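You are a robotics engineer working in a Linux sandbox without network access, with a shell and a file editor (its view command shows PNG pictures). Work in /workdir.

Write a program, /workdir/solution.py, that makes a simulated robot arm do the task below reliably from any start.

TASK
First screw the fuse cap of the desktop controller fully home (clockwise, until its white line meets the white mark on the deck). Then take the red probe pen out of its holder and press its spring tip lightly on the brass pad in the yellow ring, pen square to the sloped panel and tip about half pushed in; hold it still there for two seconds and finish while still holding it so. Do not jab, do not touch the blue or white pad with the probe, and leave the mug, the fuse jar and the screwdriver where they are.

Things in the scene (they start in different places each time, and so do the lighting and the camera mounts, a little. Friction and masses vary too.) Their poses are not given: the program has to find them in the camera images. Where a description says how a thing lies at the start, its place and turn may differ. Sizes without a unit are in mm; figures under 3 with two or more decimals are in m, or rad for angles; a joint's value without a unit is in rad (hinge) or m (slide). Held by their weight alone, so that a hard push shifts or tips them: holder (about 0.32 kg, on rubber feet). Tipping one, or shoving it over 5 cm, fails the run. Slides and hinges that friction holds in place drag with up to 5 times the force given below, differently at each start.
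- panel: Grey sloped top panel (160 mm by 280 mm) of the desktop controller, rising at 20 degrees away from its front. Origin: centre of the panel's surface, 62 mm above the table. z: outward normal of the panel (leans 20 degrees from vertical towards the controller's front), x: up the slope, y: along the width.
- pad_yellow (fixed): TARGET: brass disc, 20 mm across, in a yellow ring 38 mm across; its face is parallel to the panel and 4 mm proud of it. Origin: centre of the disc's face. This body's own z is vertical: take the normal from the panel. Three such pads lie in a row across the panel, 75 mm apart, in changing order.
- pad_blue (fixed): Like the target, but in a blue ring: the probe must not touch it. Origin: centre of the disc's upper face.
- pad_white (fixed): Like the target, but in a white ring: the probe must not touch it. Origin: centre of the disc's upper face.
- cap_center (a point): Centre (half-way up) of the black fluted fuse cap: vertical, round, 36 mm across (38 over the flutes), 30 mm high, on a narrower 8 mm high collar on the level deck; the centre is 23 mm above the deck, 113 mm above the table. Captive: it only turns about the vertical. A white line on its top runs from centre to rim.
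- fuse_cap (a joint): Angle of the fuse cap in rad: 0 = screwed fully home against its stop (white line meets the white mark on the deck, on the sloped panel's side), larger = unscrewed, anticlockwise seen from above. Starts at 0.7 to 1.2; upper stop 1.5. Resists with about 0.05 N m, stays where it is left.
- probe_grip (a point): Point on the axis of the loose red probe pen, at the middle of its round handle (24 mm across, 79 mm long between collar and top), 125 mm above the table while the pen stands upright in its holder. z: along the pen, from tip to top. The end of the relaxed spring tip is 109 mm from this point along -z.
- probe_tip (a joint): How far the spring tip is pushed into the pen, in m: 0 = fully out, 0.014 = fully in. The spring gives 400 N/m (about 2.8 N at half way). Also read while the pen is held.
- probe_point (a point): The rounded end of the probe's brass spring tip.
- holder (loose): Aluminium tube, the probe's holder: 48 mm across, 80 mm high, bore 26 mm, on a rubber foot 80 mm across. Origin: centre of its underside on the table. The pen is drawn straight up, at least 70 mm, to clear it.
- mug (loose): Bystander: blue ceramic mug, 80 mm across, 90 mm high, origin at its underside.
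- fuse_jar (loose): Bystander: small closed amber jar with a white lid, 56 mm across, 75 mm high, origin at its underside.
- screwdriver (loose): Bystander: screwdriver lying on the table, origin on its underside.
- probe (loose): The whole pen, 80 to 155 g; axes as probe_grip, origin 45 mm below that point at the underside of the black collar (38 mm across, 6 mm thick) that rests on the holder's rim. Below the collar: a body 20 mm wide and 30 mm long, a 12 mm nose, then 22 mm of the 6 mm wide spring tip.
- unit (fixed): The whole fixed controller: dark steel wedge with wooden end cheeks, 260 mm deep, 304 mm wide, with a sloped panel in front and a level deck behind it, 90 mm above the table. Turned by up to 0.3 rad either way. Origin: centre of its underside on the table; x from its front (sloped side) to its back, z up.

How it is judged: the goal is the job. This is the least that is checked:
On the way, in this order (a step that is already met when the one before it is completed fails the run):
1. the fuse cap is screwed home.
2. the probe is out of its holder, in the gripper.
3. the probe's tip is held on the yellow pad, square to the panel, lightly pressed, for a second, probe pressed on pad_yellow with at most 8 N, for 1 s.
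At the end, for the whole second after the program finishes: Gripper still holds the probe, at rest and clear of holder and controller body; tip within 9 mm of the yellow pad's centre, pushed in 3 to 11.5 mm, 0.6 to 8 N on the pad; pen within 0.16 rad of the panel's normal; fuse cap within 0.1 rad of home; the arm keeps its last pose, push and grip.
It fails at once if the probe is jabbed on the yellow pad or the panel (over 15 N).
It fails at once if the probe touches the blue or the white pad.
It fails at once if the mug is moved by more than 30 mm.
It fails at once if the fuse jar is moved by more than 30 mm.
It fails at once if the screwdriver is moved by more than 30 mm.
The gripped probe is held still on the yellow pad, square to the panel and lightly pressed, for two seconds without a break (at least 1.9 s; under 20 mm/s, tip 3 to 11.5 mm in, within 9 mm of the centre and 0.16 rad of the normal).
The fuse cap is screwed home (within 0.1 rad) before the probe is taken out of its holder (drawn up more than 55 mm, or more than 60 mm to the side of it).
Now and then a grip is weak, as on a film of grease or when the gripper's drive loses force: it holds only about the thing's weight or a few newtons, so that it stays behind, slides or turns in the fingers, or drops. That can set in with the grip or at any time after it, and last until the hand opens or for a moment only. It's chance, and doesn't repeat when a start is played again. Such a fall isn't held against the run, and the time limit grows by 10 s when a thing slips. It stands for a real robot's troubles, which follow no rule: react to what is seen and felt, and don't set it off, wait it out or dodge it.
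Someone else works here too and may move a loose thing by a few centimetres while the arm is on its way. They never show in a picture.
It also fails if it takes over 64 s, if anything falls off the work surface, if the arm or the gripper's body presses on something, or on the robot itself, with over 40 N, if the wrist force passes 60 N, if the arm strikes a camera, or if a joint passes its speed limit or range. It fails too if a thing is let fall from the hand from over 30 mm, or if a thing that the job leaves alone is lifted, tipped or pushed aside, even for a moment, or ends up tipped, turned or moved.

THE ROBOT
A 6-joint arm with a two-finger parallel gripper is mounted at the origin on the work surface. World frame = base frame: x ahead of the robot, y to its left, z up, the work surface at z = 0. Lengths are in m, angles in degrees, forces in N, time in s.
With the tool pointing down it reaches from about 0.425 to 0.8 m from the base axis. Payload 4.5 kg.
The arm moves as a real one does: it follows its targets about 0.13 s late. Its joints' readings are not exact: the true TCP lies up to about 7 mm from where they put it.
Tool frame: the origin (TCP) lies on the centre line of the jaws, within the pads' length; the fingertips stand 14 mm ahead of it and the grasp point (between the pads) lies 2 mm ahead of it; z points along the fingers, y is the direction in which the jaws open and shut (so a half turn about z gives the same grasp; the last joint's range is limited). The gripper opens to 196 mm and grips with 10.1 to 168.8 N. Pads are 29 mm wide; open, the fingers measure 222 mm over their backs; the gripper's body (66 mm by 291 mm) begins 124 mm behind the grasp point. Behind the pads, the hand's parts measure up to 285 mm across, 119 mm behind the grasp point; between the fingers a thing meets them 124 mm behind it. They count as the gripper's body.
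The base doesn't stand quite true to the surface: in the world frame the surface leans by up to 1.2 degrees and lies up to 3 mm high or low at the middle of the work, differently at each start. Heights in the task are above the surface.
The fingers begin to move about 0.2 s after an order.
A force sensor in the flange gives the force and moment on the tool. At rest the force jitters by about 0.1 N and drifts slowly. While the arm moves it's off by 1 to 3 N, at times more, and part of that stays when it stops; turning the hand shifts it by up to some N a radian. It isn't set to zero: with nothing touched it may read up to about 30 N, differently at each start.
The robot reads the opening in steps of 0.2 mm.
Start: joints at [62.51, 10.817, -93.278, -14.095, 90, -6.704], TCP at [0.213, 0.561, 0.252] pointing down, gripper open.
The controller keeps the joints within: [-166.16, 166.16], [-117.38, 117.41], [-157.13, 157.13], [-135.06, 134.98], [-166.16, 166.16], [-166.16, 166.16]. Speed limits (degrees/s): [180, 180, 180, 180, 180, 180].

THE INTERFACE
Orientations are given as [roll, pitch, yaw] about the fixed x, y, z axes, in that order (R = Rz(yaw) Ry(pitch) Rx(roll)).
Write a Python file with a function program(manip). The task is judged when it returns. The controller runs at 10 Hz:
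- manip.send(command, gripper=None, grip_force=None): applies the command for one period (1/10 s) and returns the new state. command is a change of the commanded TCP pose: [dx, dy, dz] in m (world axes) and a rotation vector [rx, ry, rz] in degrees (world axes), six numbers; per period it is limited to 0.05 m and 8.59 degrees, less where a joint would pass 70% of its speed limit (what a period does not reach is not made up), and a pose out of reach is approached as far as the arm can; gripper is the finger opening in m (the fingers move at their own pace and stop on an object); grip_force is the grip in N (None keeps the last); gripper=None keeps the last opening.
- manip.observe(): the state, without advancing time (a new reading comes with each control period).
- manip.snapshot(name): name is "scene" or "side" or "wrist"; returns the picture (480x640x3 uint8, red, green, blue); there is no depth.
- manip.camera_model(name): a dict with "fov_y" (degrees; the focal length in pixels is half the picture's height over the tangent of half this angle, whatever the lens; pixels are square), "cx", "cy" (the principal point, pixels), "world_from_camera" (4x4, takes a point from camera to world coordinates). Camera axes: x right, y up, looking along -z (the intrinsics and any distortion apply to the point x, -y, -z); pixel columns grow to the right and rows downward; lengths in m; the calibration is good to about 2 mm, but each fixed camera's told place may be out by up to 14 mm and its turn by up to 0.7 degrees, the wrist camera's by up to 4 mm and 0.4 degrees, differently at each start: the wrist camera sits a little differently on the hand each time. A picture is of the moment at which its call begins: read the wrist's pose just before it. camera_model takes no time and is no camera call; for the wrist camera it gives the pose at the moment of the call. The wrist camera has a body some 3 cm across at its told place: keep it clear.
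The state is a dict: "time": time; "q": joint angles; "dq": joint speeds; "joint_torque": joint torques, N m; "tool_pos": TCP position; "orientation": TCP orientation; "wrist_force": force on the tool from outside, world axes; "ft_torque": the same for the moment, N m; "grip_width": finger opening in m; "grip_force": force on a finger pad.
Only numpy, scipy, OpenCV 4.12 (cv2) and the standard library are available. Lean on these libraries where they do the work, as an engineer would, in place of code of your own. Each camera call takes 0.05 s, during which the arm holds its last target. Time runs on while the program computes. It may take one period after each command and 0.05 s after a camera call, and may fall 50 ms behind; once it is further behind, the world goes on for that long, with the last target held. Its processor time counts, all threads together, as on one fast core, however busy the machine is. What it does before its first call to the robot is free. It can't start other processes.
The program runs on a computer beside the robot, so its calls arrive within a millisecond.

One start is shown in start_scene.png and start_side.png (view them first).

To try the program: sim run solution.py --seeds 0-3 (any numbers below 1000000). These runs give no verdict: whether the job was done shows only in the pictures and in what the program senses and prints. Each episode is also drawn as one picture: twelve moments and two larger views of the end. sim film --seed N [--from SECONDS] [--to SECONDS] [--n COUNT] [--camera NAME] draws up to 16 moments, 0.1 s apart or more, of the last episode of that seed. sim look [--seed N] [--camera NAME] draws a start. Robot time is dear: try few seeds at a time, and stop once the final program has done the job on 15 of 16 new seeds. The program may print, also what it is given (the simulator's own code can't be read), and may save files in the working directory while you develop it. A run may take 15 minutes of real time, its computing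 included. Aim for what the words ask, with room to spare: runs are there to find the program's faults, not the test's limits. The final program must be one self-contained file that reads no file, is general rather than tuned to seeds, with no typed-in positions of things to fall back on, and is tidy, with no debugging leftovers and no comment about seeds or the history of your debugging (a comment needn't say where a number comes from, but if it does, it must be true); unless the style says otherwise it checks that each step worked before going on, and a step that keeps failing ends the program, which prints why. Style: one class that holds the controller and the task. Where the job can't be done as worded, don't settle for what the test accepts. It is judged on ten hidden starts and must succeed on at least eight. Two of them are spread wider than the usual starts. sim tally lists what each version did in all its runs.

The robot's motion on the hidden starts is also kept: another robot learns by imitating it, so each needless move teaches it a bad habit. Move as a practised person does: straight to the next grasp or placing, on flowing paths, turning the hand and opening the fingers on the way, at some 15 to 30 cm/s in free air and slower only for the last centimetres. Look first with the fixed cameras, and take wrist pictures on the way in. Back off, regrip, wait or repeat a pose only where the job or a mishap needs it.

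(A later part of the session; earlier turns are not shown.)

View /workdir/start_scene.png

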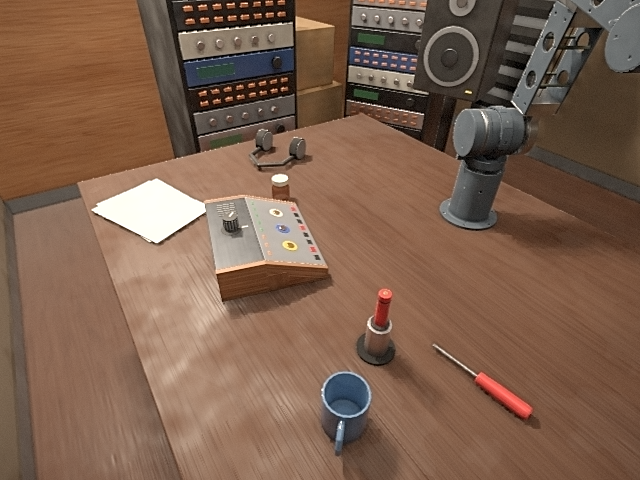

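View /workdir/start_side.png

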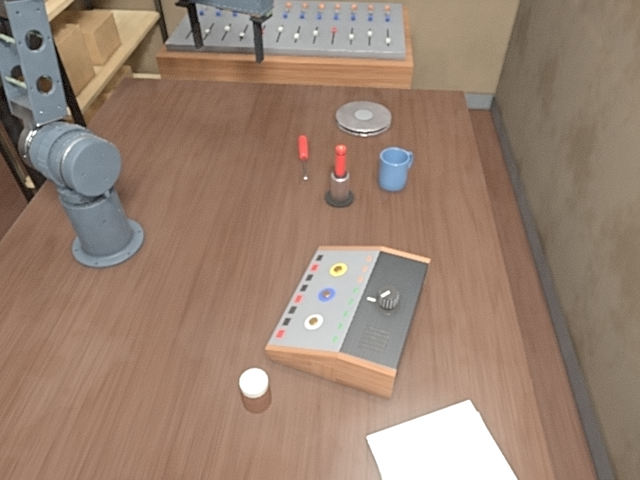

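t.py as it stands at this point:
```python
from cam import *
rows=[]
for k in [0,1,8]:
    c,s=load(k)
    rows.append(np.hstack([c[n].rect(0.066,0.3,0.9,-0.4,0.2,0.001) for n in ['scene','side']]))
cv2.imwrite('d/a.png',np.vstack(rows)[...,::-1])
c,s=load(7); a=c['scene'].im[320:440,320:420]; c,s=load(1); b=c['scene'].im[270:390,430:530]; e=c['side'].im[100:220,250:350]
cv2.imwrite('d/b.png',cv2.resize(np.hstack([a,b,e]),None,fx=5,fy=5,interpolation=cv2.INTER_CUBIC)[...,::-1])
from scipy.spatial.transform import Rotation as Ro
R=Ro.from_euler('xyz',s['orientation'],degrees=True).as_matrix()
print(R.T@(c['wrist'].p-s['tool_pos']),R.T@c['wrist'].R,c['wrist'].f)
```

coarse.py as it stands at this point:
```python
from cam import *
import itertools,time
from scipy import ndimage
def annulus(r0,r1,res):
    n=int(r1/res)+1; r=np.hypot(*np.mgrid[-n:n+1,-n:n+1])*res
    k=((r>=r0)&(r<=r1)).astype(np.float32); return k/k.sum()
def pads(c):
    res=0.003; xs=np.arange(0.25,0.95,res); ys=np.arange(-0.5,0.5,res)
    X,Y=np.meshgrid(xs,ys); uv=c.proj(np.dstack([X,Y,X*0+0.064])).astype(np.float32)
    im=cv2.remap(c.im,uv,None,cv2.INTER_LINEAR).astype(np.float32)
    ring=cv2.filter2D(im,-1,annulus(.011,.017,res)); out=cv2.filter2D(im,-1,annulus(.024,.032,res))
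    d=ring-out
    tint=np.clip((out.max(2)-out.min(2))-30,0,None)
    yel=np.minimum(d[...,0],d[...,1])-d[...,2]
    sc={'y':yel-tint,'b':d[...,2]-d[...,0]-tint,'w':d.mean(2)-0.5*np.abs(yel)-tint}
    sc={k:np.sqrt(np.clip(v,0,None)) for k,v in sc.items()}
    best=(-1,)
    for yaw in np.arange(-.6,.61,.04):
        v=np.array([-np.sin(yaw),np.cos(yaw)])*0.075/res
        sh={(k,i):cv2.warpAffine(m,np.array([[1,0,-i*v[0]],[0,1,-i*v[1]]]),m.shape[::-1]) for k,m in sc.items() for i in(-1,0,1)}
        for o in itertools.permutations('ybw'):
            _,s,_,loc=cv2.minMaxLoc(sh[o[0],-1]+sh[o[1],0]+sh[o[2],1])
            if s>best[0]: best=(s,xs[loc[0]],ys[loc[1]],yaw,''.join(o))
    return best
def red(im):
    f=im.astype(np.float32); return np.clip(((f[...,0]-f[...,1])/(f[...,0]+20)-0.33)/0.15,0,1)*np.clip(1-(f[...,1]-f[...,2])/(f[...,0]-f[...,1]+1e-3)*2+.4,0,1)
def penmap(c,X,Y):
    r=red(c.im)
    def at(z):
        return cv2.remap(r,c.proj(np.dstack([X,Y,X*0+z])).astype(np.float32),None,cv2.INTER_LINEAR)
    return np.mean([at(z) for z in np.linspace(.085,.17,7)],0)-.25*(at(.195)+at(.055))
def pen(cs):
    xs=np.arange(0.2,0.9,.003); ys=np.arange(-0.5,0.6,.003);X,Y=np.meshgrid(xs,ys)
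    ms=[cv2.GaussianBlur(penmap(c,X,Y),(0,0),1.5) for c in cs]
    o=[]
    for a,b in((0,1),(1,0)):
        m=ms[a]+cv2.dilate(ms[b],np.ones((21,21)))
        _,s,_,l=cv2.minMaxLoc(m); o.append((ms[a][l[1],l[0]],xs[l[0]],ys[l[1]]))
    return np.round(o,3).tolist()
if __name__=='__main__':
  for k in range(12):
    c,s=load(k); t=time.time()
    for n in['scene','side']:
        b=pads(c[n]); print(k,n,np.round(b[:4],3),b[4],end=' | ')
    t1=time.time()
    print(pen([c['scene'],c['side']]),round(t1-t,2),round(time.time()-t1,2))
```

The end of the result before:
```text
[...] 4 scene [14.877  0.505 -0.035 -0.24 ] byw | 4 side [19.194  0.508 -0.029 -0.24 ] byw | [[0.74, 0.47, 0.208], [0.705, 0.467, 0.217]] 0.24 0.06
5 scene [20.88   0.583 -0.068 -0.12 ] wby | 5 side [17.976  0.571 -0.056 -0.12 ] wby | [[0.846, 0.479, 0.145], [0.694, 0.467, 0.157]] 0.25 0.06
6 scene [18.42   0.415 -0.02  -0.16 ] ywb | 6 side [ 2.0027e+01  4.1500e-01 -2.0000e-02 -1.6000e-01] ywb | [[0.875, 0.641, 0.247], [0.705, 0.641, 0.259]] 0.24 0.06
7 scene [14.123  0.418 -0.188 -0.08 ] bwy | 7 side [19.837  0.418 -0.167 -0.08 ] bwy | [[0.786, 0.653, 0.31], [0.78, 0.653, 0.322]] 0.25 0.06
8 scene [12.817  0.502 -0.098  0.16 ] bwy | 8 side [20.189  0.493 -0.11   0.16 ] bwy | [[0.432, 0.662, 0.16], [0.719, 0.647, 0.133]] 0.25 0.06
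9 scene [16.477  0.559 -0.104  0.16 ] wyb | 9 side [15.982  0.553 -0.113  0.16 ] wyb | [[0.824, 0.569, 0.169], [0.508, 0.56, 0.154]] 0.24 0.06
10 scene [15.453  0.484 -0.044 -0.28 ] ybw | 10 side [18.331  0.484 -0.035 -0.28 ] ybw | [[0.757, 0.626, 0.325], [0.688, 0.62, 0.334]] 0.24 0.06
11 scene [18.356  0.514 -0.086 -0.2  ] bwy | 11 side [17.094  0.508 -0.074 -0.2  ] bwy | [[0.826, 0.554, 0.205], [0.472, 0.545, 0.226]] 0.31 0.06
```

```bash
cd /workdir; python3 - <<'E'
s=open('coarse.py').read()
s=s.replace("tint=np.clip((out.max(2)-out.min(2))-30,0,None)","tint=np.clip((out.max(2)-out.min(2))-30,0,None)+np.sqrt(np.clip(cv2.filter2D(im*im,-1,annulus(.024,.032,res))-out*out,0,None)).mean(2)")
open('coarse.py','w').write(s)
E
python3 coarse.py
(sed '/^def load/,$d' cam.py; sed '1d;/^if __name__/,$d' coarse.py; cat <<'E'
import os
from scipy.spatial.transform import Rotation as Ro
def down(yaw): return Ro.from_euler('xyz',[np.pi,0,yaw])
def program(manip):
    s=manip.observe(); log=[]; pics=[]
    cs=[Cam(manip.camera_model(n),manip.snapshot(n)) for n in('scene','side')]
    b=np.array([pads(c)[:4] for c in cs]).mean(0); order=pads(cs[1])[4]; pn=np.mean(pen(cs),0)[1:]
    yaw=b[3]; mid=np.r_[b[1:3],.066]; ex=np.array([np.cos(yaw),np.sin(yaw),0]); ey=np.array([-ex[1],ex[0],0])
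    st={'p':s['tool_pos'].copy(),'R':Ro.from_euler('xyz',s['orientation'],degrees=True)}
    def snap(tag):
        o=manip.observe(); pics.append((tag,o,manip.camera_model('wrist'),manip.snapshot('wrist')))
    def go(p,R,T,tag,g=None,every=3,hold=4):
        p0,R0=st['p'],st['R']; rv=(R*R0.inv()).as_rotvec(); n=int(T*10)
        for i in range(1,n+1+hold):
            u=min(i/n,1); u=u*u*(3-2*u); pp=p0+(p-p0)*u; RR=Ro.from_rotvec(rv*u)*R0
            o=manip.send(np.r_[pp-st['p'],(RR*st['R'].inv()).as_rotvec(degrees=True)],g); st['p'],st['R']=pp,RR
            log.append((tag,pp,RR.as_rotvec(),o))
            if i%every==0 and n*.5<i<n: snap(tag)
        snap(tag+'E')
    cap=mid+ex*.125
    go(np.r_[cap[:2],.25],down(yaw+1.75),3.5,'cap',.07)
    go(np.r_[cap[:2],.16],down(yaw+1.75),1,'capd')
    go(np.r_[cap[:2],.25],down(yaw+.8),1.5,'capu')
    go(np.r_[pn,.25],down(1.1),2,'pen')
    go(np.r_[pn,.2],down(1.1),1,'pend')
    go(np.r_[pn,.25],down(1.1),1,'penu',.024,every=99)
    n=np.cos(.349)*np.array([0,0,1])-np.sin(.349)*ex; pad=mid+ey*.075*(order.index('y')-1)
    R=Ro.from_rotvec(-ey*.349)*down(yaw+np.pi/2)
    go(pad+n*.17,R,2.5,'pad')
    go(pad+n*.125,R,1.5,'padd',every=99)
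    go(pad+n*.10,R,2.5,'pads',every=99,hold=15)
    k=len([f for f in os.listdir('d') if f.startswith('ex')])
    pickle.dump(dict(log=log,pics=pics,b=b,order=order,pn=pn),open(f'd/ex{k}.pkl','wb'))
E
) > probe1.py; sim run probe1.py --seeds 7; sim run probe1.py --seeds 1; ls pics
```

```text
0 scene [16.77   0.448 -0.035 -0.28 ] wby | 0 side [13.163  0.457 -0.023 -0.28 ] wby | [[0.827, 0.509, 0.181], [0.696, 0.518, 0.193]] 0.27 0.07
1 scene [14.93   0.532  0.016  0.28 ] byw | 1 side [ 1.2729e+01  5.2300e-01 -5.0000e-03  2.8000e-01] byw | [[0.885, 0.458, 0.343], [0.763, 0.446, 0.325]] 0.25 0.06
2 scene [13.951  0.472 -0.134  0.04 ] ywb | 2 side [19.362  0.472 -0.152  0.04 ] ywb | [[0.904, 0.623, 0.208], [0.682, 0.623, 0.181]] 0.25 0.06
3 scene [11.573  0.442 -0.179 -0.24 ] bwy | 3 side [19.421  0.448 -0.206 -0.24 ] bwy | [[0.853, 0.56, 0.184], [0.694, 0.566, 0.175]] 0.25 0.06
4 scene [12.999  0.505 -0.035 -0.24 ] byw | 4 side [18.48   0.508 -0.029 -0.24 ] byw | [[0.74, 0.47, 0.208], [0.705, 0.467, 0.217]] 0.25 0.06
5 scene [19.93   0.583 -0.065 -0.12 ] wby | 5 side [16.756  0.571 -0.056 -0.12 ] wby | [[0.846, 0.479, 0.145], [0.694, 0.467, 0.157]] 0.25 0.06
6 scene [17.532  0.415 -0.02  -0.16 ] ywb | 6 side [19.094  0.415 -0.02  -0.16 ] ywb | [[0.875, 0.641, 0.247], [0.705, 0.641, 0.259]] 0.25 0.06
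7 scene [12.786  0.421 -0.185 -0.08 ] bwy | 7 side [19.156  0.418 -0.167 -0.08 ] bwy | [[0.786, 0.653, 0.31], [0.78, 0.653, 0.322]] 0.25 0.06
8 scene [10.884  0.505 -0.095  0.16 ] bwy | 8 side [19.306  0.493 -0.11   0.16 ] bwy | [[0.432, 0.662, 0.16], [0.719, 0.647, 0.133]] 0.26 0.06
9 scene [15.588  0.559 -0.104  0.16 ] wyb | 9 side [14.141  0.553 -0.113  0.16 ] wyb | [[0.824, 0.569, 0.169], [0.508, 0.56, 0.154]] 0.29 0.06
10 scene [14.258  0.484 -0.044 -0.28 ] ybw | 10 side [17.689  0.484 -0.035 -0.28 ] ybw | [[0.757, 0.626, 0.325], [0.688, 0.62, 0.334]] 0.27 0.06
11 scene [16.343  0.514 -0.086 -0.2  ] bwy | 11 side [14.721  0.508 -0.074 -0.2  ] bwy | [[0.826, 0.554, 0.205], [0.472, 0.545, 0.226]] 0.26 0.06
seed 7: ran (24.42 s, 0.42 s of it while the program computed)
  peaks (forces smoothed over 0.04 s; joint_speed as a share of its limit): {'wrist_N': 3.54, 'joint_speed': 0.3}
seed 7 drawn, picture: /workdir/pics/film_13_7.png
1 run
seed 1: ran (24.42 s, 0.42 s of it while the program computed)
  peaks (forces smoothed over 0.04 s; joint_speed as a share of its limit): {'wrist_N': 3.45, 'joint_speed': 0.3}
seed 1 drawn, picture: /workdir/pics/film_14_1.png
1 run
film_13_7.png
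film_14_1.png
look_1.png
look_2.png
```

```bash
cd /workdir; cat > mp.py <<'E'
import pickle,cv2,numpy as np,sys
d=pickle.load(open(sys.argv[1],'rb')); P=d['pics']
print(len(P),[p[0] for p in P])
if len(sys.argv)>2: P=[P[int(i)] for i in sys.argv[2].split(',')]
ims=[]
for i,p in enumerate(P):
    im=np.ascontiguousarray(p[3][:360,:,::-1]); cv2.putText(im,f"{p[0]} t={p[1]['time']:.2f}",(5,355),0,.6,(0,255,255),1); ims.append(im)
while len(ims)%3: ims.append(ims[0]*0)
cv2.imwrite('d/a.png',np.vstack([np.hstack(ims[i:i+3]) for i in range(0,len(ims),3)]))
E
python3 mp.py d/ex0.pkl
```

View /workdir/d/a.png

View /workdir/pics/film_13_7.png

```text
28 ['cap', 'cap', 'cap', 'cap', 'cap', 'cap', 'capE', 'capd', 'capd', 'capdE', 'capu', 'capu', 'capuE', 'pen', 'pen', 'pen', 'penE', 'pend', 'pend', 'pendE', 'penuE', 'pad', 'pad', 'pad', 'pad', 'padE', 'paddE', 'padsE']
```

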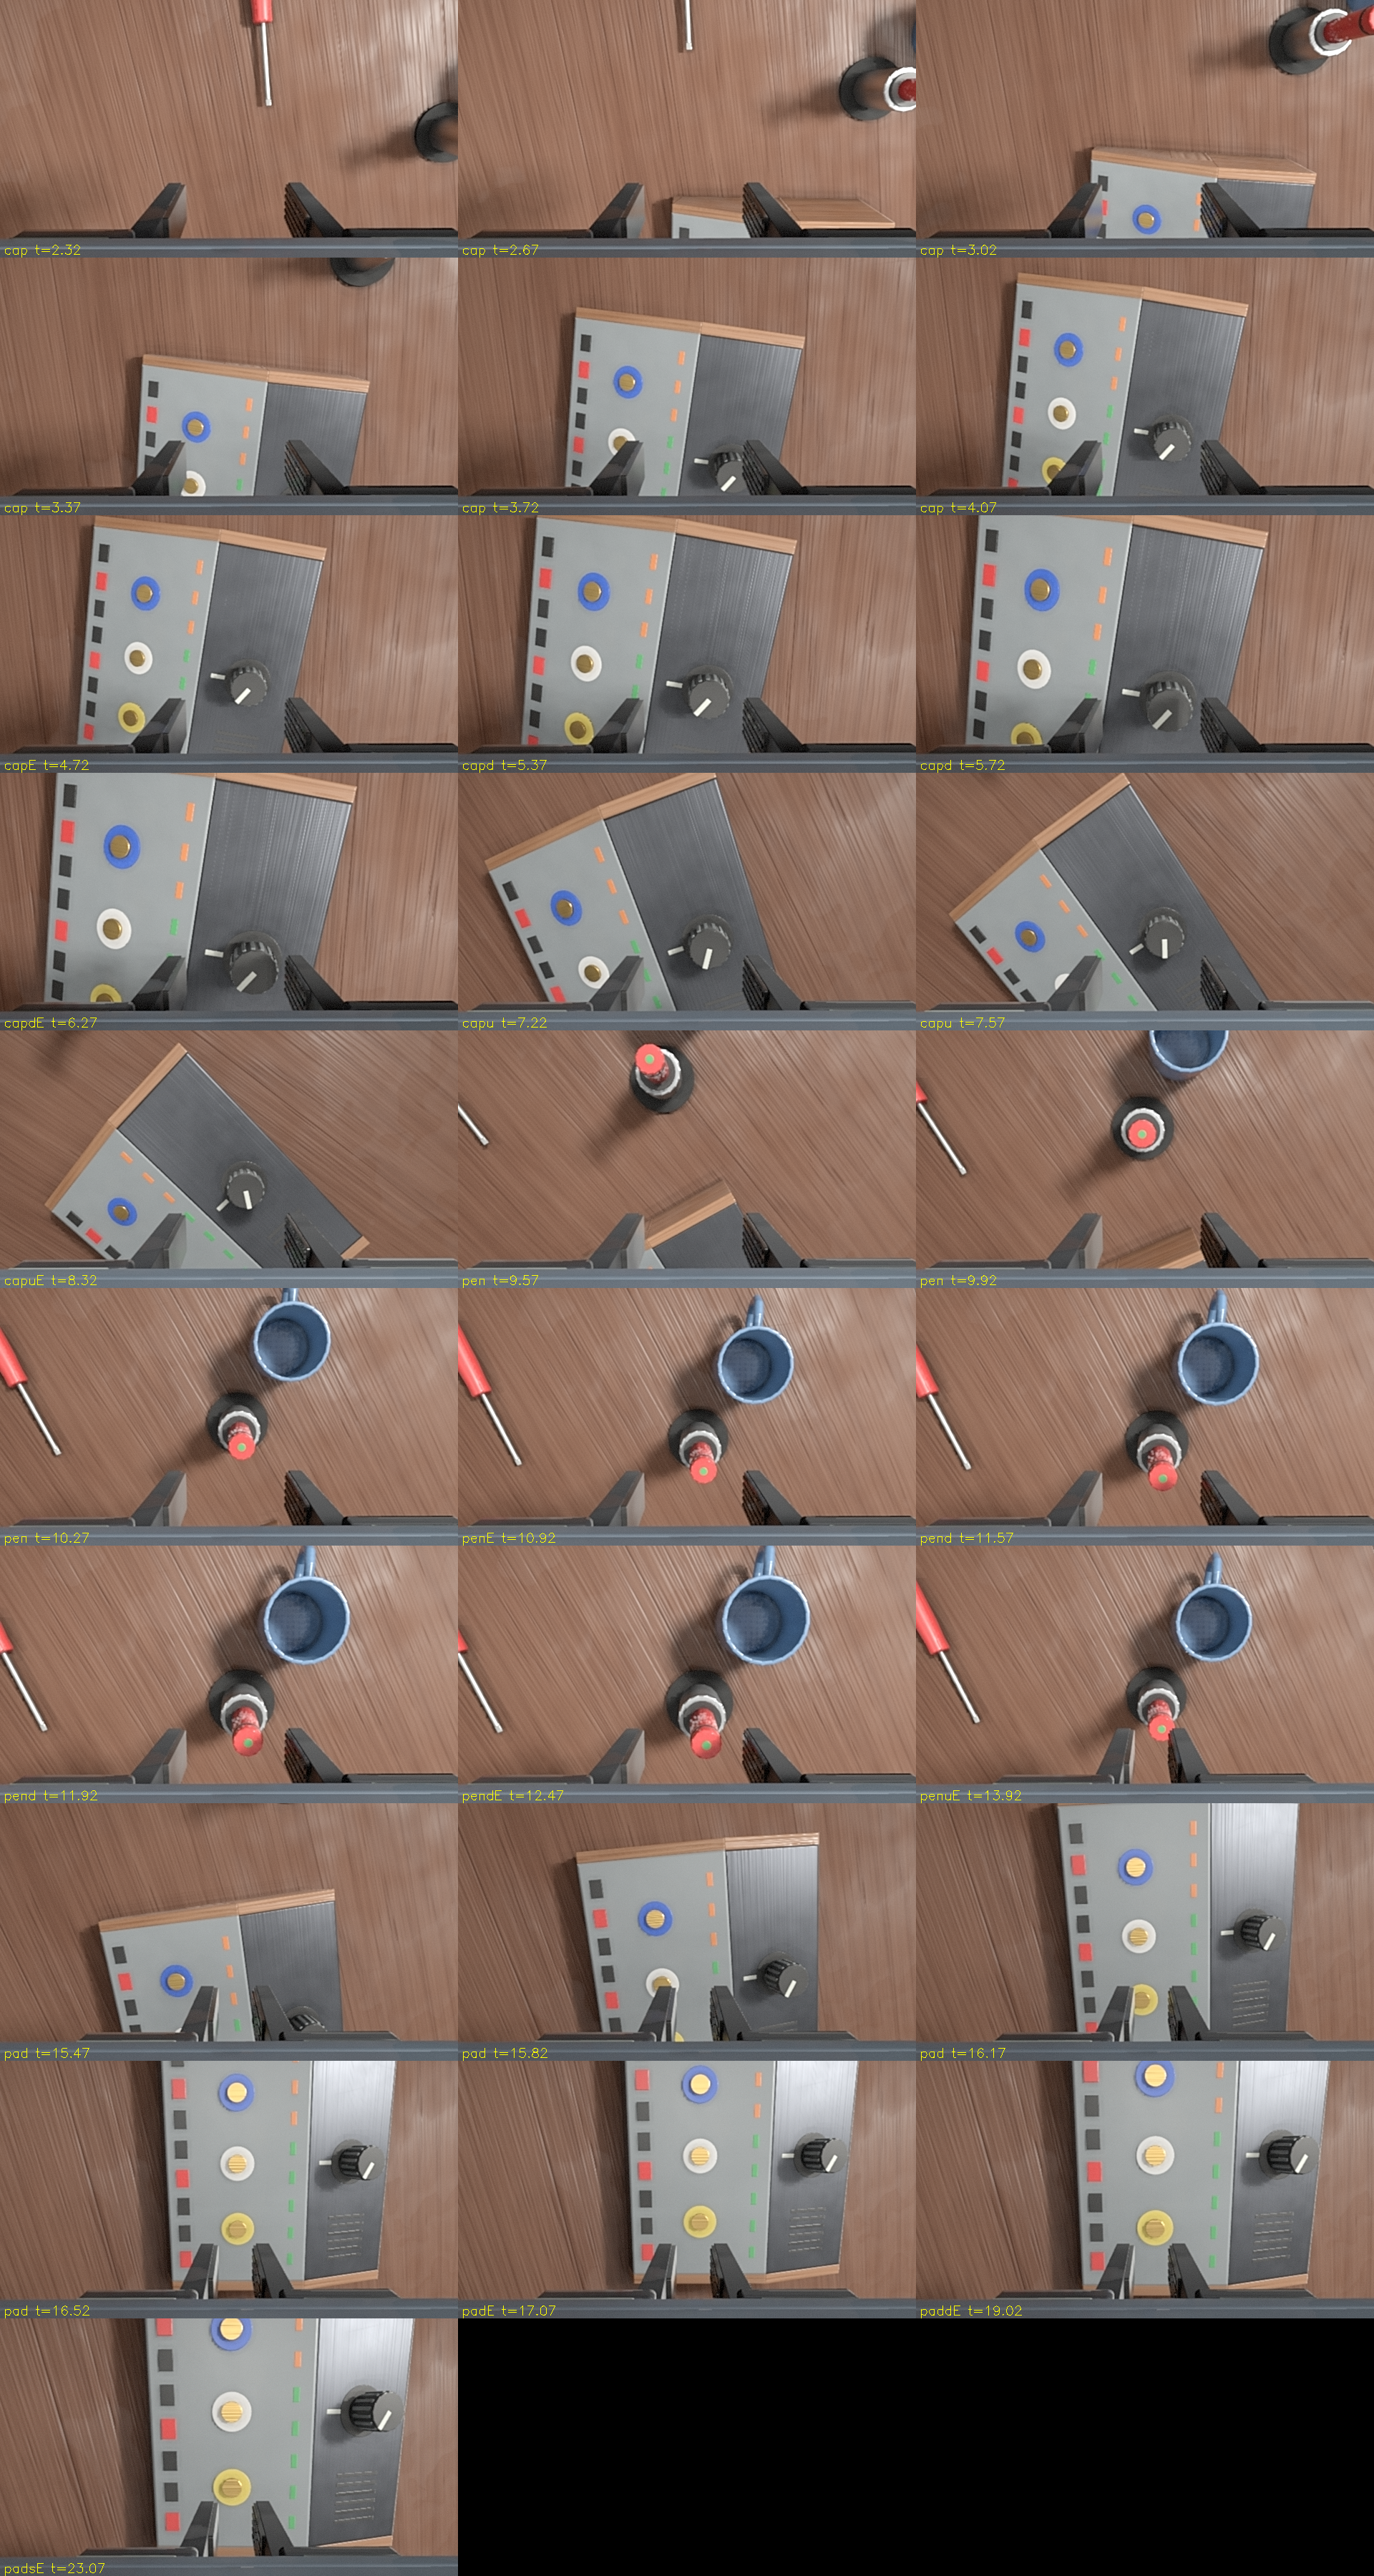

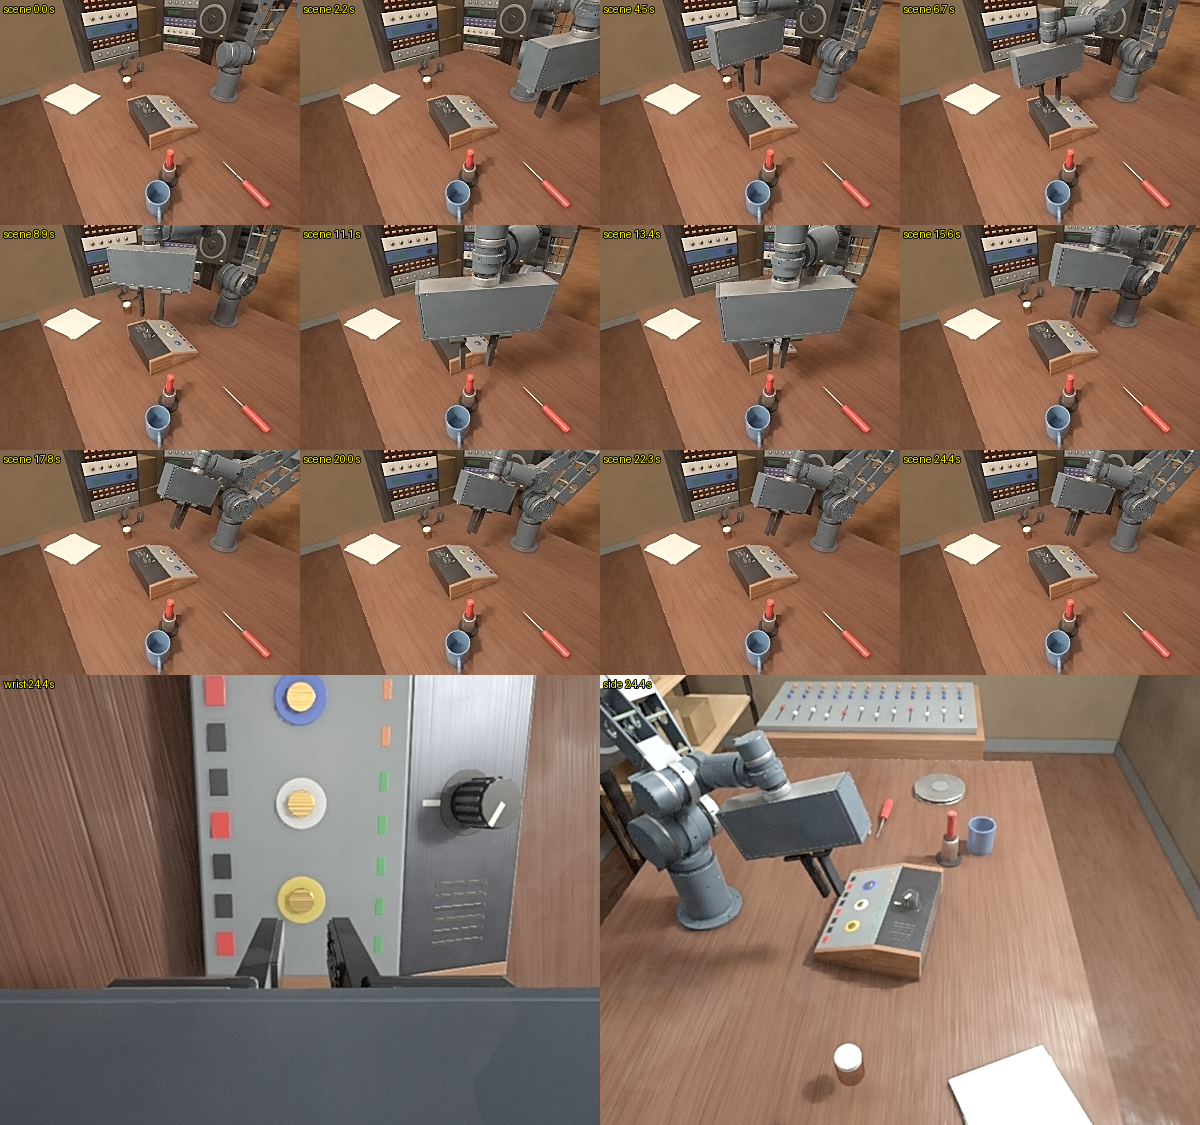

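```bash
cd /workdir; cat > t.py <<'E'
import pickle,numpy as np
from scipy.spatial.transform import Rotation as Ro
from scipy.optimize import least_squares
np.set_printoptions(precision=3,suppress=True,linewidth=200)
L=[pickle.load(open(f'd/ex{k}.pkl','rb'))['log'] for k in(0,1)]
for i,(tag,p,r,o) in enumerate(L[0]):
    if i%3==0 or tag=='pads':
      R=Ro.from_euler('xyz',o['orientation'],degrees=True)
      print(tag,'%.2f'%o['time'],(o['tool_pos']-p)*1e3,(R*Ro.from_rotvec(r).inv()).as_rotvec(degrees=True).round(2),o['q'].round(0),o['wrist_force'].round(2),o['ft_torque'],round(o['grip_width'],4))
Q=np.radians([o['q'] for l in L for *_,o in l]);P=np.array([o['tool_pos'] for l in L for *_,o in l]);Rs=Ro.from_euler('xyz',[o['orientation'] for l in L for *_,o in l],degrees=True).as_matrix()
def fk(x):
    h,a2,a3,d4,d5,d6,a1=x; t2=Q[:,1]; t3=t2-Q[:,2]; t4=t3+Q[:,3]
    r=a1+a2*np.sin(t2)+a3*np.sin(t3)+d5*np.sin(t4); z=h+a2*np.cos(t2)+a3*np.cos(t3)+d5*np.cos(t4)
    return np.c_[r*np.cos(Q[:,0])-d4*np.sin(Q[:,0]),r*np.sin(Q[:,0])+d4*np.cos(Q[:,0]),z]+Rs[:,:,2]*d6
s=least_squares(lambda x:(fk(x)-P).ravel(),[.2,.4,.4,.07,.1,.3,0]);print(s.x,np.abs(s.fun).max())
E
python3 t.py; sim film --seed 7 --from 23 --to 24 --n 1 --camera side
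```

```text
cap 0.62 [-0.769  1.408 -0.014] [-0.    0.   -0.05] [ 63.  11. -93. -14.  90.  -7.] [ 1.47 -4.55  0.57] [-0.062 -0.024  0.01 ] 0.1965
cap 0.92 [-5.33  10.155  0.398] [ 0.03 -0.02 -0.34] [ 61.  10. -95. -14.  90.  -8.] [ 0.91 -4.88  0.44] [-0.058 -0.009 -0.003] 0.1616
cap 1.22 [-9.095 17.741  0.866] [ 0.07 -0.04 -0.64] [ 58.   6. -99. -15.  90. -13.] [ 2.83 -5.03 -0.2 ] [-0.073 -0.013  0.003] 0.0952
cap 1.52 [-12.125  23.659   0.995] [ 0.08 -0.04 -0.86] [  53.    1. -104.  -15.   90.  -20.] [ 2.21 -4.28  2.01] [-0.066 -0.018  0.   ] 0.07
cap 1.82 [-13.882  28.155   1.434] [ 0.15 -0.11 -1.01] [  45.   -4. -110.  -15.   90.  -30.] [ 1.31 -5.83  1.87] [-0.103 -0.026  0.018] 0.07
cap 2.12 [-15.057  30.426   1.404] [ 0.13 -0.13 -1.1 ] [  36.   -9. -114.  -15.   90.  -42.] [ 2.07 -6.17  0.17] [-0.087 -0.011  0.016] 0.07
cap 2.47 [-12.952  25.981   1.343] [ 0.11 -0.13 -1.  ] [  24.  -12. -116.  -14.   90.  -57.] [ 0.82 -2.3   0.96] [0.08  0.094 0.036] 0.07
cap 2.82 [-13.55   24.508   0.97 ] [ 0.07 -0.06 -0.95] [  13.  -11. -116.  -14.   90.  -70.] [ 0.81 -3.28 -0.65] [0.081 0.065 0.021] 0.07
cap 3.17 [-12.273  21.921   1.057] [ 0.06 -0.05 -0.85] [   4.   -9. -114.  -15.   90.  -82.] [ 1.62 -3.3   0.15] [0.038 0.056 0.009] 0.07
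cap 3.52 [-10.16   17.728   1.089] [ 0.05 -0.04 -0.69] [  -3.   -5. -110.  -15.   90.  -92.] [-0.13 -3.35  1.3 ] [0.023 0.038 0.02 ] 0.07
cap 3.87 [-7.005 12.032  1.093] [ 0.05 -0.03 -0.47] [  -8.   -1. -107.  -16.   90.  -98.] [-0.22 -3.21  0.62] [-0.034  0.021  0.04 ] 0.07
cap 4.22 [-2.419  4.959  0.801] [ 0.08 -0.01 -0.19] [ -11.    1. -104.  -16.   90. -102.] [ 0.35 -5.51 -0.02] [-0.122 -0.025  0.026] 0.07
cap 4.52 [0.215 0.507 0.882] [ 0.09 -0.03 -0.  ] [ -12.    2. -104.  -16.   90. -103.] [ 1.08 -4.07  0.87] [-0.101 -0.033  0.003] 0.07
capd 4.87 [0.343 0.367 3.271] [ 0.09 -0.03  0.  ] [ -12.    2. -104.  -16.   90. -103.] [ 0.83 -3.32  1.13] [-0.077 -0.026  0.044] 0.07
capd 5.17 [ 0.447  0.313 14.39 ] [ 0.09 -0.03  0.  ] [ -12.    3. -106.  -19.   90. -103.] [ 0.89 -5.44  0.11] [-0.102 -0.02   0.044] 0.07
capd 5.52 [ 0.056  0.377 12.776] [0.1  0.05 0.  ] [ -12.    5. -112.  -27.   90. -103.] [ 0.65 -3.54  2.63] [-0.094 -0.007  0.017] 0.07
capd 5.87 [-0.027  0.403  3.745] [0.1  0.04 0.  ] [ -12.    8. -115.  -33.   90. -103.] [ 0.99 -4.16  0.67] [-0.074 -0.012  0.027] 0.07
capd 6.17 [0.302 0.327 1.002] [ 0.09 -0.03 -0.  ] [ -12.    8. -115.  -33.   90. -103.] [ 0.74 -4.41  1.05] [-0.111 -0.022  0.021] 0.07
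capu 6.52 [-0.303  0.452 -3.496] [0.12 0.09 1.84] [ -12.    8. -115.  -33.   90. -102.] [ 0.58 -4.65  0.44] [-0.09  -0.017  0.029] 0.07
capu 6.82 [-0.179  0.431 -8.885] [0.12 0.08 5.11] [ -12.    7. -114.  -30.   90.  -94.] [ 1.8  -5.39  0.41] [-0.112 -0.063  0.011] 0.07
capu 7.12 [ -0.011   0.386 -10.955] [0.11 0.04 6.42] [ -12.    5. -111.  -26.   90.  -79.] [ 1.21 -5.49  0.39] [-0.125 -0.068 -0.005] 0.07
capu 7.47 [-0.044  0.392 -9.38 ] [0.1  0.03 5.41] [ -12.    3. -107.  -21.   90.  -63.] [ 2.25 -6.96 -0.39] [-0.128 -0.064 -0.021] 0.07
capu 7.82 [ 0.053  0.38  -4.616] [0.1  0.   2.62] [ -12.    2. -105.  -17.   90.  -52.] [ 2.94 -5.9  -0.25] [-0.153 -0.046 -0.043] 0.07
capu 8.12 [0.123 0.366 0.123] [ 0.09 -0.04  0.08] [ -12.    2. -104.  -16.   90.  -48.] [ 1.65 -6.96 -0.32] [-0.168 -0.068 -0.053] 0.07
pen 8.47 [-0.468 -1.561  0.772] [ 0.07 -0.09 -0.19] [ -12.    2. -104.  -16.   90.  -48.] [ 2.19 -7.67 -0.66] [-0.247 -0.059 -0.038] 0.07
pen 8.77 [ -4.481 -13.317   1.389] [ 0.04 -0.14 -1.23] [ -10.    2. -103.  -16.   90.  -48.] [ 1.43 -9.79  0.94] [-0.267 -0.029 -0.049] 0.07
pen 9.07 [ -7.259 -21.481   0.937] [ 0.06 -0.09 -1.96] [  -5.    5. -101.  -16.   90.  -47.] [ 0.96 -7.12 -0.09] [-0.206 -0.038 -0.034] 0.07
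pen 9.37 [ -8.516 -25.208   0.943] [ 0.07 -0.08 -2.29] [  1.   9. -96. -15.  90. -46.] [ 1.72 -7.49  0.47] [-0.173 -0.047 -0.022] 0.07
pen 9.72 [ -7.011 -20.037   0.761] [ 0.07 -0.05 -1.84] [  7.  14. -89. -14.  90. -46.] [ 1.26 -7.96 -0.03] [-0.299  0.012 -0.009] 0.07
pen 10.07 [ -5.317 -15.152   0.707] [ 0.06 -0.05 -1.45] [ 12.  20. -82. -12.  90. -47.] [ 1.36 -7.6  -0.8 ] [-0.219 -0.007 -0.011] 0.07
pen 10.42 [-2.234 -6.269  0.653] [ 0.06 -0.04 -0.62] [ 15.  23. -76. -10.  90. -47.] [ 1.02 -5.8   1.17] [-0.114 -0.021 -0.01 ] 0.07
pen 10.72 [0.121 0.043 0.772] [ 0.06 -0.05 -0.03] [ 16.  24. -75. -10.  90. -47.] [ 1.59 -5.92  0.8 ] [-0.114 -0.047 -0.037] 0.07
pend 11.07 [0.211 0.226 2.154] [ 0.06 -0.05 -0.01] [ 16.  24. -75.  -9.  90. -47.] [ 1.73 -5.83  0.67] [-0.124 -0.045 -0.043] 0.07
pend 11.37 [0.313 0.327 8.427] [ 0.07 -0.07 -0.  ] [ 16.  25. -76. -11.  90. -47.] [ 1.69 -5.54  0.42] [-0.129 -0.065 -0.01 ] 0.07
pend 11.72 [0.081 0.25  7.29 ] [ 0.05 -0.02 -0.  ] [ 16.  26. -79. -15.  90. -47.] [ 1.43 -6.49  1.73] [-0.131 -0.04   0.006] 0.07
pend 12.07 [0.061 0.321 2.343] [ 0.07 -0.02  0.  ] [ 16.  26. -81. -18.  90. -47.] [ 1.85 -6.3   0.48] [-0.129 -0.057 -0.018] 0.07
pend 12.37 [0.253 0.375 0.943] [ 0.08 -0.07  0.  ] [ 16.  26. -82. -18.  90. -47.] [ 2.06 -6.04  0.98] [-0.145 -0.054 -0.012] 0.07
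penu 12.72 [-0.102  0.282 -4.131] [0.05 0.04 0.  ] [ 16.  26. -82. -18.  90. -47.] [ 2.44 -5.46  0.36] [-0.107 -0.061 -0.022] 0.07
penu 13.02 [ 0.199  0.362 -8.133] [ 0.07 -0.02 -0.  ] [ 16.  26. -80. -15.  90. -47.] [ 2.46 -5.51  0.07] [-0.145 -0.056  0.007] 0.0254
penu 13.32 [ 0.307  0.39  -6.102] [ 0.08 -0.07 -0.  ] [ 16.  25. -77. -12.  90. -47.] [ 2.46 -6.95 -0.36] [-0.129 -0.039 -0.005] 0.024
penu 13.62 [0.237 0.373 0.217] [ 0.08 -0.07 -0.  ] [ 16.  24. -75. -10.  90. -47.] [ 1.95 -5.63  0.45] [-0.123 -0.039 -0.015] 0.024
penu 13.92 [0.134 0.338 0.622] [ 0.07 -0.04 -0.  ] [ 16.  24. -75.  -9.  90. -47.] [ 1.76 -5.76  0.16] [-0.127 -0.045  0.007] 0.024
pad 14.27 [6.379 8.843 1.492] [ 0.29  0.39 -0.32] [ 15.  23. -77. -11.  90. -48.] [ 1.82 -4.68  0.59] [-0.046 -0.121 -0.021] 0.024
pad 14.57 [13.772 16.838  2.249] [ 0.44  0.85 -0.75] [ 14.  17. -87. -16.  89. -51.] [ 3.   -4.14 -0.64] [-0.065 -0.016  0.01 ] 0.024
pad 14.87 [18.751 22.123  2.92 ] [ 0.56  1.15 -1.03] [  11.    9. -101.  -23.   88.  -56.] [ 2.74 -3.76  3.17] [-0.037  0.121 -0.009] 0.024
pad 15.17 [21.182 24.521  3.317] [ 0.62  1.29 -1.16] [   7.   -2. -116.  -31.   87.  -63.] [ 2.15 -3.13 -0.37] [-0.023  0.323  0.008] 0.024
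pad 15.47 [21.06  23.645  3.443] [ 0.53  1.27 -1.17] [   0.  -14. -130.  -38.   87.  -73.] [ 1.33 -3.41  0.2 ] [0.021 0.519 0.011] 0.024
pad 15.82 [18.218 20.562  3.11 ] [ 0.47  1.11 -1.  ] [  -9.  -26. -141.  -40.   90.  -86.] [ 1.64 -5.02  0.36] [0.011 0.663 0.002] 0.024
pad 16.17 [13.493 14.942  2.973] [ 0.31  0.72 -0.7 ] [ -20.  -36. -148.  -39.   93.  -98.] [-1.79 -3.69  2.93] [ 0.025  0.821 -0.008] 0.024
pad 16.52 [6.096 6.683 2.154] [ 0.1   0.25 -0.28] [ -29.  -44. -151.  -36.   97. -108.] [ 0.25 -4.85  1.65] [ 0.031  0.944 -0.017] 0.024
pad 16.87 [0.419 0.515 1.054] [ 0.06 -0.05  0.04] [ -32.  -46. -152.  -34.   98. -111.] [ 1.09 -5.03  0.7 ] [ 0.033  0.875 -0.007] 0.024
padd 17.22 [-0.024  0.471  1.198] [ 0.09 -0.02  0.04] [ -32.  -46. -152.  -34.   98. -111.] [ 1.47 -5.03  1.43] [ 0.031  0.859 -0.004] 0.024
padd 17.52 [-0.97   0.44   4.244] [ 0.09 -0.07  0.03] [ -32.  -45. -152.  -36.   98. -111.] [ 0.15 -4.81  0.37] [ 0.04   0.87  -0.008] 0.024
padd 17.82 [-1.452  0.66   5.523] [ 0.1  -0.04  0.04] [ -31.  -43. -154.  -40.   98. -111.] [ 0.26 -4.59  0.41] [0.027 0.877 0.009] 0.024
padd 18.12 [-1.445  0.694  5.379] [ 0.1  -0.02  0.04] [ -31.  -39. -156.  -46.   97. -111.] [ 0.12 -4.61  1.1 ] [0.049 0.868 0.007] 0.024
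padd 18.42 [ 0.43  -0.221  7.733] [0.13 0.08 0.05] [ -31.  -36. -157.  -49.   97. -110.] [-0.16 -4.96  1.51] [0.029 0.877 0.004] 0.024
padd 18.72 [ 2.299 -0.912  7.842] [0.18 0.22 0.07] [ -30.  -35. -157.  -51.   97. -110.] [-0.16 -4.72  1.27] [0.042 0.895 0.014] 0.024
padd 19.02 [ 2.454 -0.968  7.787] [0.18 0.22 0.07] [ -30.  -35. -157.  -51.   97. -110.] [-0.15 -4.69  1.04] [0.035 0.883 0.031] 0.024
pads 19.17 [ 2.426 -0.977  7.884] [0.18 0.23 0.06] [ -30.  -35. -157.  -51.   97. -110.] [ 0.06 -4.72  0.94] [0.041 0.888 0.001] 0.024
pads 19.27 [ 2.423 -1.008  8.212] [0.18 0.22 0.06] [ -30.  -35. -157.  -51.   97. -110.] [-0.13 -4.73  1.37] [0.04  0.869 0.003] 0.024
pads 19.37 [ 2.42  -1.006  8.615] [0.18 0.22 0.07] [ -30.  -35. -157.  -51.   97. -110.] [ 0.22 -4.46  1.18] [0.051 0.878 0.026] 0.024
pads 19.47 [ 2.414 -1.064  9.077] [0.18 0.24 0.07] [ -30.  -34. -157.  -51.   97. -110.] [ 0.05 -4.61  0.93] [0.047 0.865 0.015] 0.024
pads 19.57 [ 2.47  -1.112  9.629] [0.19 0.26 0.07] [ -30.  -34. -157.  -51.   97. -110.] [ 0.06 -4.49  0.71] [0.038 0.881 0.01 ] 0.024
pads 19.67 [ 2.562 -1.184 10.248] [0.2  0.29 0.07] [ -30.  -34. -157.  -51.   97. -110.] [-0.49 -4.33  0.68] [0.033 0.893 0.006] 0.024
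pads 19.77 [ 2.686 -1.267 10.915] [0.22 0.32 0.08] [ -30.  -34. -157.  -52.   97. -110.] [-0.14 -4.4   0.77] [0.024 0.872 0.01 ] 0.024
pads 19.87 [ 2.831 -1.367 11.607] [0.23 0.35 0.08] [ -30.  -33. -157.  -52.   97. -110.] [ 0.39 -4.19  0.74] [ 0.035  0.872 -0.013] 0.024
pads 19.97 [ 3.015 -1.464 12.34 ] [0.25 0.39 0.08] [ -30.  -33. -157.  -52.   97. -110.] [-0.5  -4.73  1.12] [0.054 0.898 0.026] 0.024
pads 20.07 [ 3.226 -1.59  13.104] [0.27 0.43 0.09] [ -30.  -33. -157.  -53.   97. -110.] [ 0.32 -4.49  1.18] [ 0.041  0.861 -0.011] 0.024
pads 20.17 [ 3.453 -1.714 13.852] [0.29 0.47 0.09] [ -30.  -32. -157.  -53.   97. -110.] [ 0.41 -4.32  1.77] [0.035 0.853 0.006] 0.024
pads 20.27 [ 3.711 -1.85  14.626] [0.3  0.51 0.09] [ -30.  -32. -157.  -53.   97. -110.] [ 0.6  -4.1   1.42] [0.031 0.857 0.007] 0.024
pads 20.37 [ 3.984 -1.978 15.369] [0.32 0.56 0.1 ] [ -30.  -31. -157.  -54.   97. -110.] [ 0.54 -4.23  1.04] [0.044 0.87  0.007] 0.024
pads 20.47 [ 4.269 -2.121 16.1  ] [0.34 0.6  0.1 ] [ -30.  -31. -157.  -54.   97. -110.] [ 0.08 -4.37  1.5 ] [0.051 0.858 0.008] 0.024
pads 20.57 [ 4.563 -2.257 16.789] [0.36 0.64 0.11] [ -30.  -31. -157.  -54.   97. -110.] [-0.27 -5.09  1.65] [0.027 0.858 0.003] 0.024
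pads 20.67 [ 4.867 -2.397 17.448] [0.37 0.69 0.11] [ -30.  -30. -157.  -55.   97. -110.] [ 0.21 -4.56  1.67] [0.034 0.877 0.01 ] 0.024
pads 20.77 [ 5.164 -2.534 18.047] [0.39 0.73 0.11] [ -30.  -30. -157.  -55.   97. -110.] [-0.06 -4.96  1.91] [0.041 0.856 0.014] 0.024
pads 20.87 [ 5.468 -2.665 18.591] [0.41 0.77 0.12] [ -30.  -29. -157.  -56.   97. -110.] [ 0.12 -4.59  1.7 ] [0.046 0.861 0.005] 0.024
pads 20.97 [ 5.756 -2.777 19.059] [0.42 0.8  0.12] [ -30.  -29. -157.  -56.   97. -110.] [-0.17 -4.34  1.87] [0.039 0.85  0.023] 0.024
pads 21.07 [ 6.044 -2.901 19.476] [0.43 0.83 0.12] [ -30.  -29. -157.  -56.   97. -110.] [-0.14 -5.09  1.15] [0.003 0.851 0.014] 0.024
pads 21.17 [ 6.31  -2.996 19.794] [0.45 0.86 0.13] [ -30.  -28. -157.  -56.   97. -110.] [-0.37 -4.87  1.57] [0.027 0.873 0.006] 0.024
pads 21.27 [ 6.555 -3.092 20.033] [0.46 0.89 0.13] [ -30.  -28. -157.  -57.   97. -110.] [-0.29 -5.09  1.37] [0.029 0.859 0.024] 0.024
pads 21.37 [ 6.773 -3.162 20.16 ] [0.47 0.91 0.13] [ -30.  -28. -157.  -57.   97. -110.] [ 0.25 -4.86  1.43] [0.043 0.867 0.006] 0.024
pads 21.47 [ 6.957 -3.231 20.185] [0.47 0.93 0.13] [ -30.  -28. -157.  -57.   97. -109.] [-0.25 -4.51  1.54] [0.042 0.842 0.011] 0.024
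pads 21.57 [ 7.135 -3.282 20.132] [0.48 0.93 0.13] [ -30.  -28. -157.  -57.   97. -109.] [ 0.07 -4.8   1.34] [0.022 0.832 0.016] 0.024
pads 21.67 [ 7.265 -3.337 20.104] [0.47 0.93 0.13] [ -30.  -28. -157.  -57.   97. -109.] [ 0.25 -4.68  1.49] [0.036 0.847 0.011] 0.024
pads 21.77 [ 7.31  -3.354 20.111] [0.47 0.93 0.13] [ -30.  -27. -157.  -57.   97. -109.] [ 0.25 -4.64  1.34] [0.021 0.844 0.008] 0.024
pads 21.87 [ 7.308 -3.351 20.093] [0.47 0.93 0.13] [ -30.  -27. -157.  -57.   97. -109.] [ 0.05 -4.54  1.46] [0.031 0.836 0.023] 0.024
pads 21.97 [ 7.318 -3.354 20.105] [0.47 0.93 0.13] [ -30.  -27. -157.  -57.   97. -109.] [-0.16 -4.78  1.38] [0.024 0.861 0.016] 0.024
pads 22.07 [ 7.306 -3.356 20.089] [0.47 0.93 0.13] [ -30.  -27. -157.  -57.   97. -109.] [ 0.21 -4.91  1.09] [0.045 0.851 0.014] 0.024
pads 22.17 [ 7.316 -3.359 20.105] [0.47 0.93 0.13] [ -30.  -27. -157.  -57.   97. -109.] [ 0.12 -4.73  1.18] [0.011 0.857 0.002] 0.024
pads 22.27 [ 7.317 -3.356 20.11 ] [0.47 0.93 0.13] [ -30.  -27. -157.  -57.   97. -109.] [-0.03 -4.34  0.96] [0.031 0.84  0.028] 0.024
pads 22.37 [ 7.311 -3.35  20.096] [0.47 0.93 0.13] [ -30.  -27. -157.  -57.   97. -109.] [-0.02 -4.83  1.2 ] [0.03  0.846 0.001] 0.024
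pads 22.47 [ 7.312 -3.359 20.102] [0.47 0.93 0.13] [ -30.  -27. -157.  -57.   97. -109.] [-0.13 -4.28  1.06] [ 0.057  0.842 -0.003] 0.024
pads 22.57 [ 7.304 -3.348 20.082] [0.47 0.93 0.13] [ -30.  -27. -157.  -57.   97. -109.] [-0.27 -4.45  1.35] [0.034 0.846 0.006] 0.024
pads 22.67 [ 7.311 -3.349 20.095] [0.47 0.93 0.13] [ -30.  -27. -157.  -57.   97. -109.] [ 0.15 -4.48  1.11] [0.031 0.852 0.018] 0.024
pads 22.77 [ 7.304 -3.346 20.087] [0.47 0.93 0.13] [ -30.  -27. -157.  -57.   97. -109.] [ 0.19 -4.43  1.35] [0.024 0.857 0.016] 0.024
pads 22.87 [ 7.307 -3.347 20.089] [0.47 0.93 0.13] [ -30.  -27. -157.  -57.   97. -109.] [-0.13 -4.48  1.36] [ 0.036  0.848 -0.005] 0.024
pads 22.97 [ 7.304 -3.343 20.083] [0.47 0.93 0.13] [ -30.  -27. -157.  -57.   97. -109.] [-0.1  -4.92  1.54] [0.036 0.851 0.015] 0.024
pads 23.07 [ 7.313 -3.356 20.1  ] [0.47 0.93 0.13] [ -30.  -27. -157.  -57.   97. -109.] [ 0.15 -4.49  1.54] [0.034 0.839 0.005] 0.024
[0.264 0.374 0.311 0.07  0.224 0.304 0.   ] 4.875758130573615e-11
picture: /workdir/pics/part_0_7.png
```

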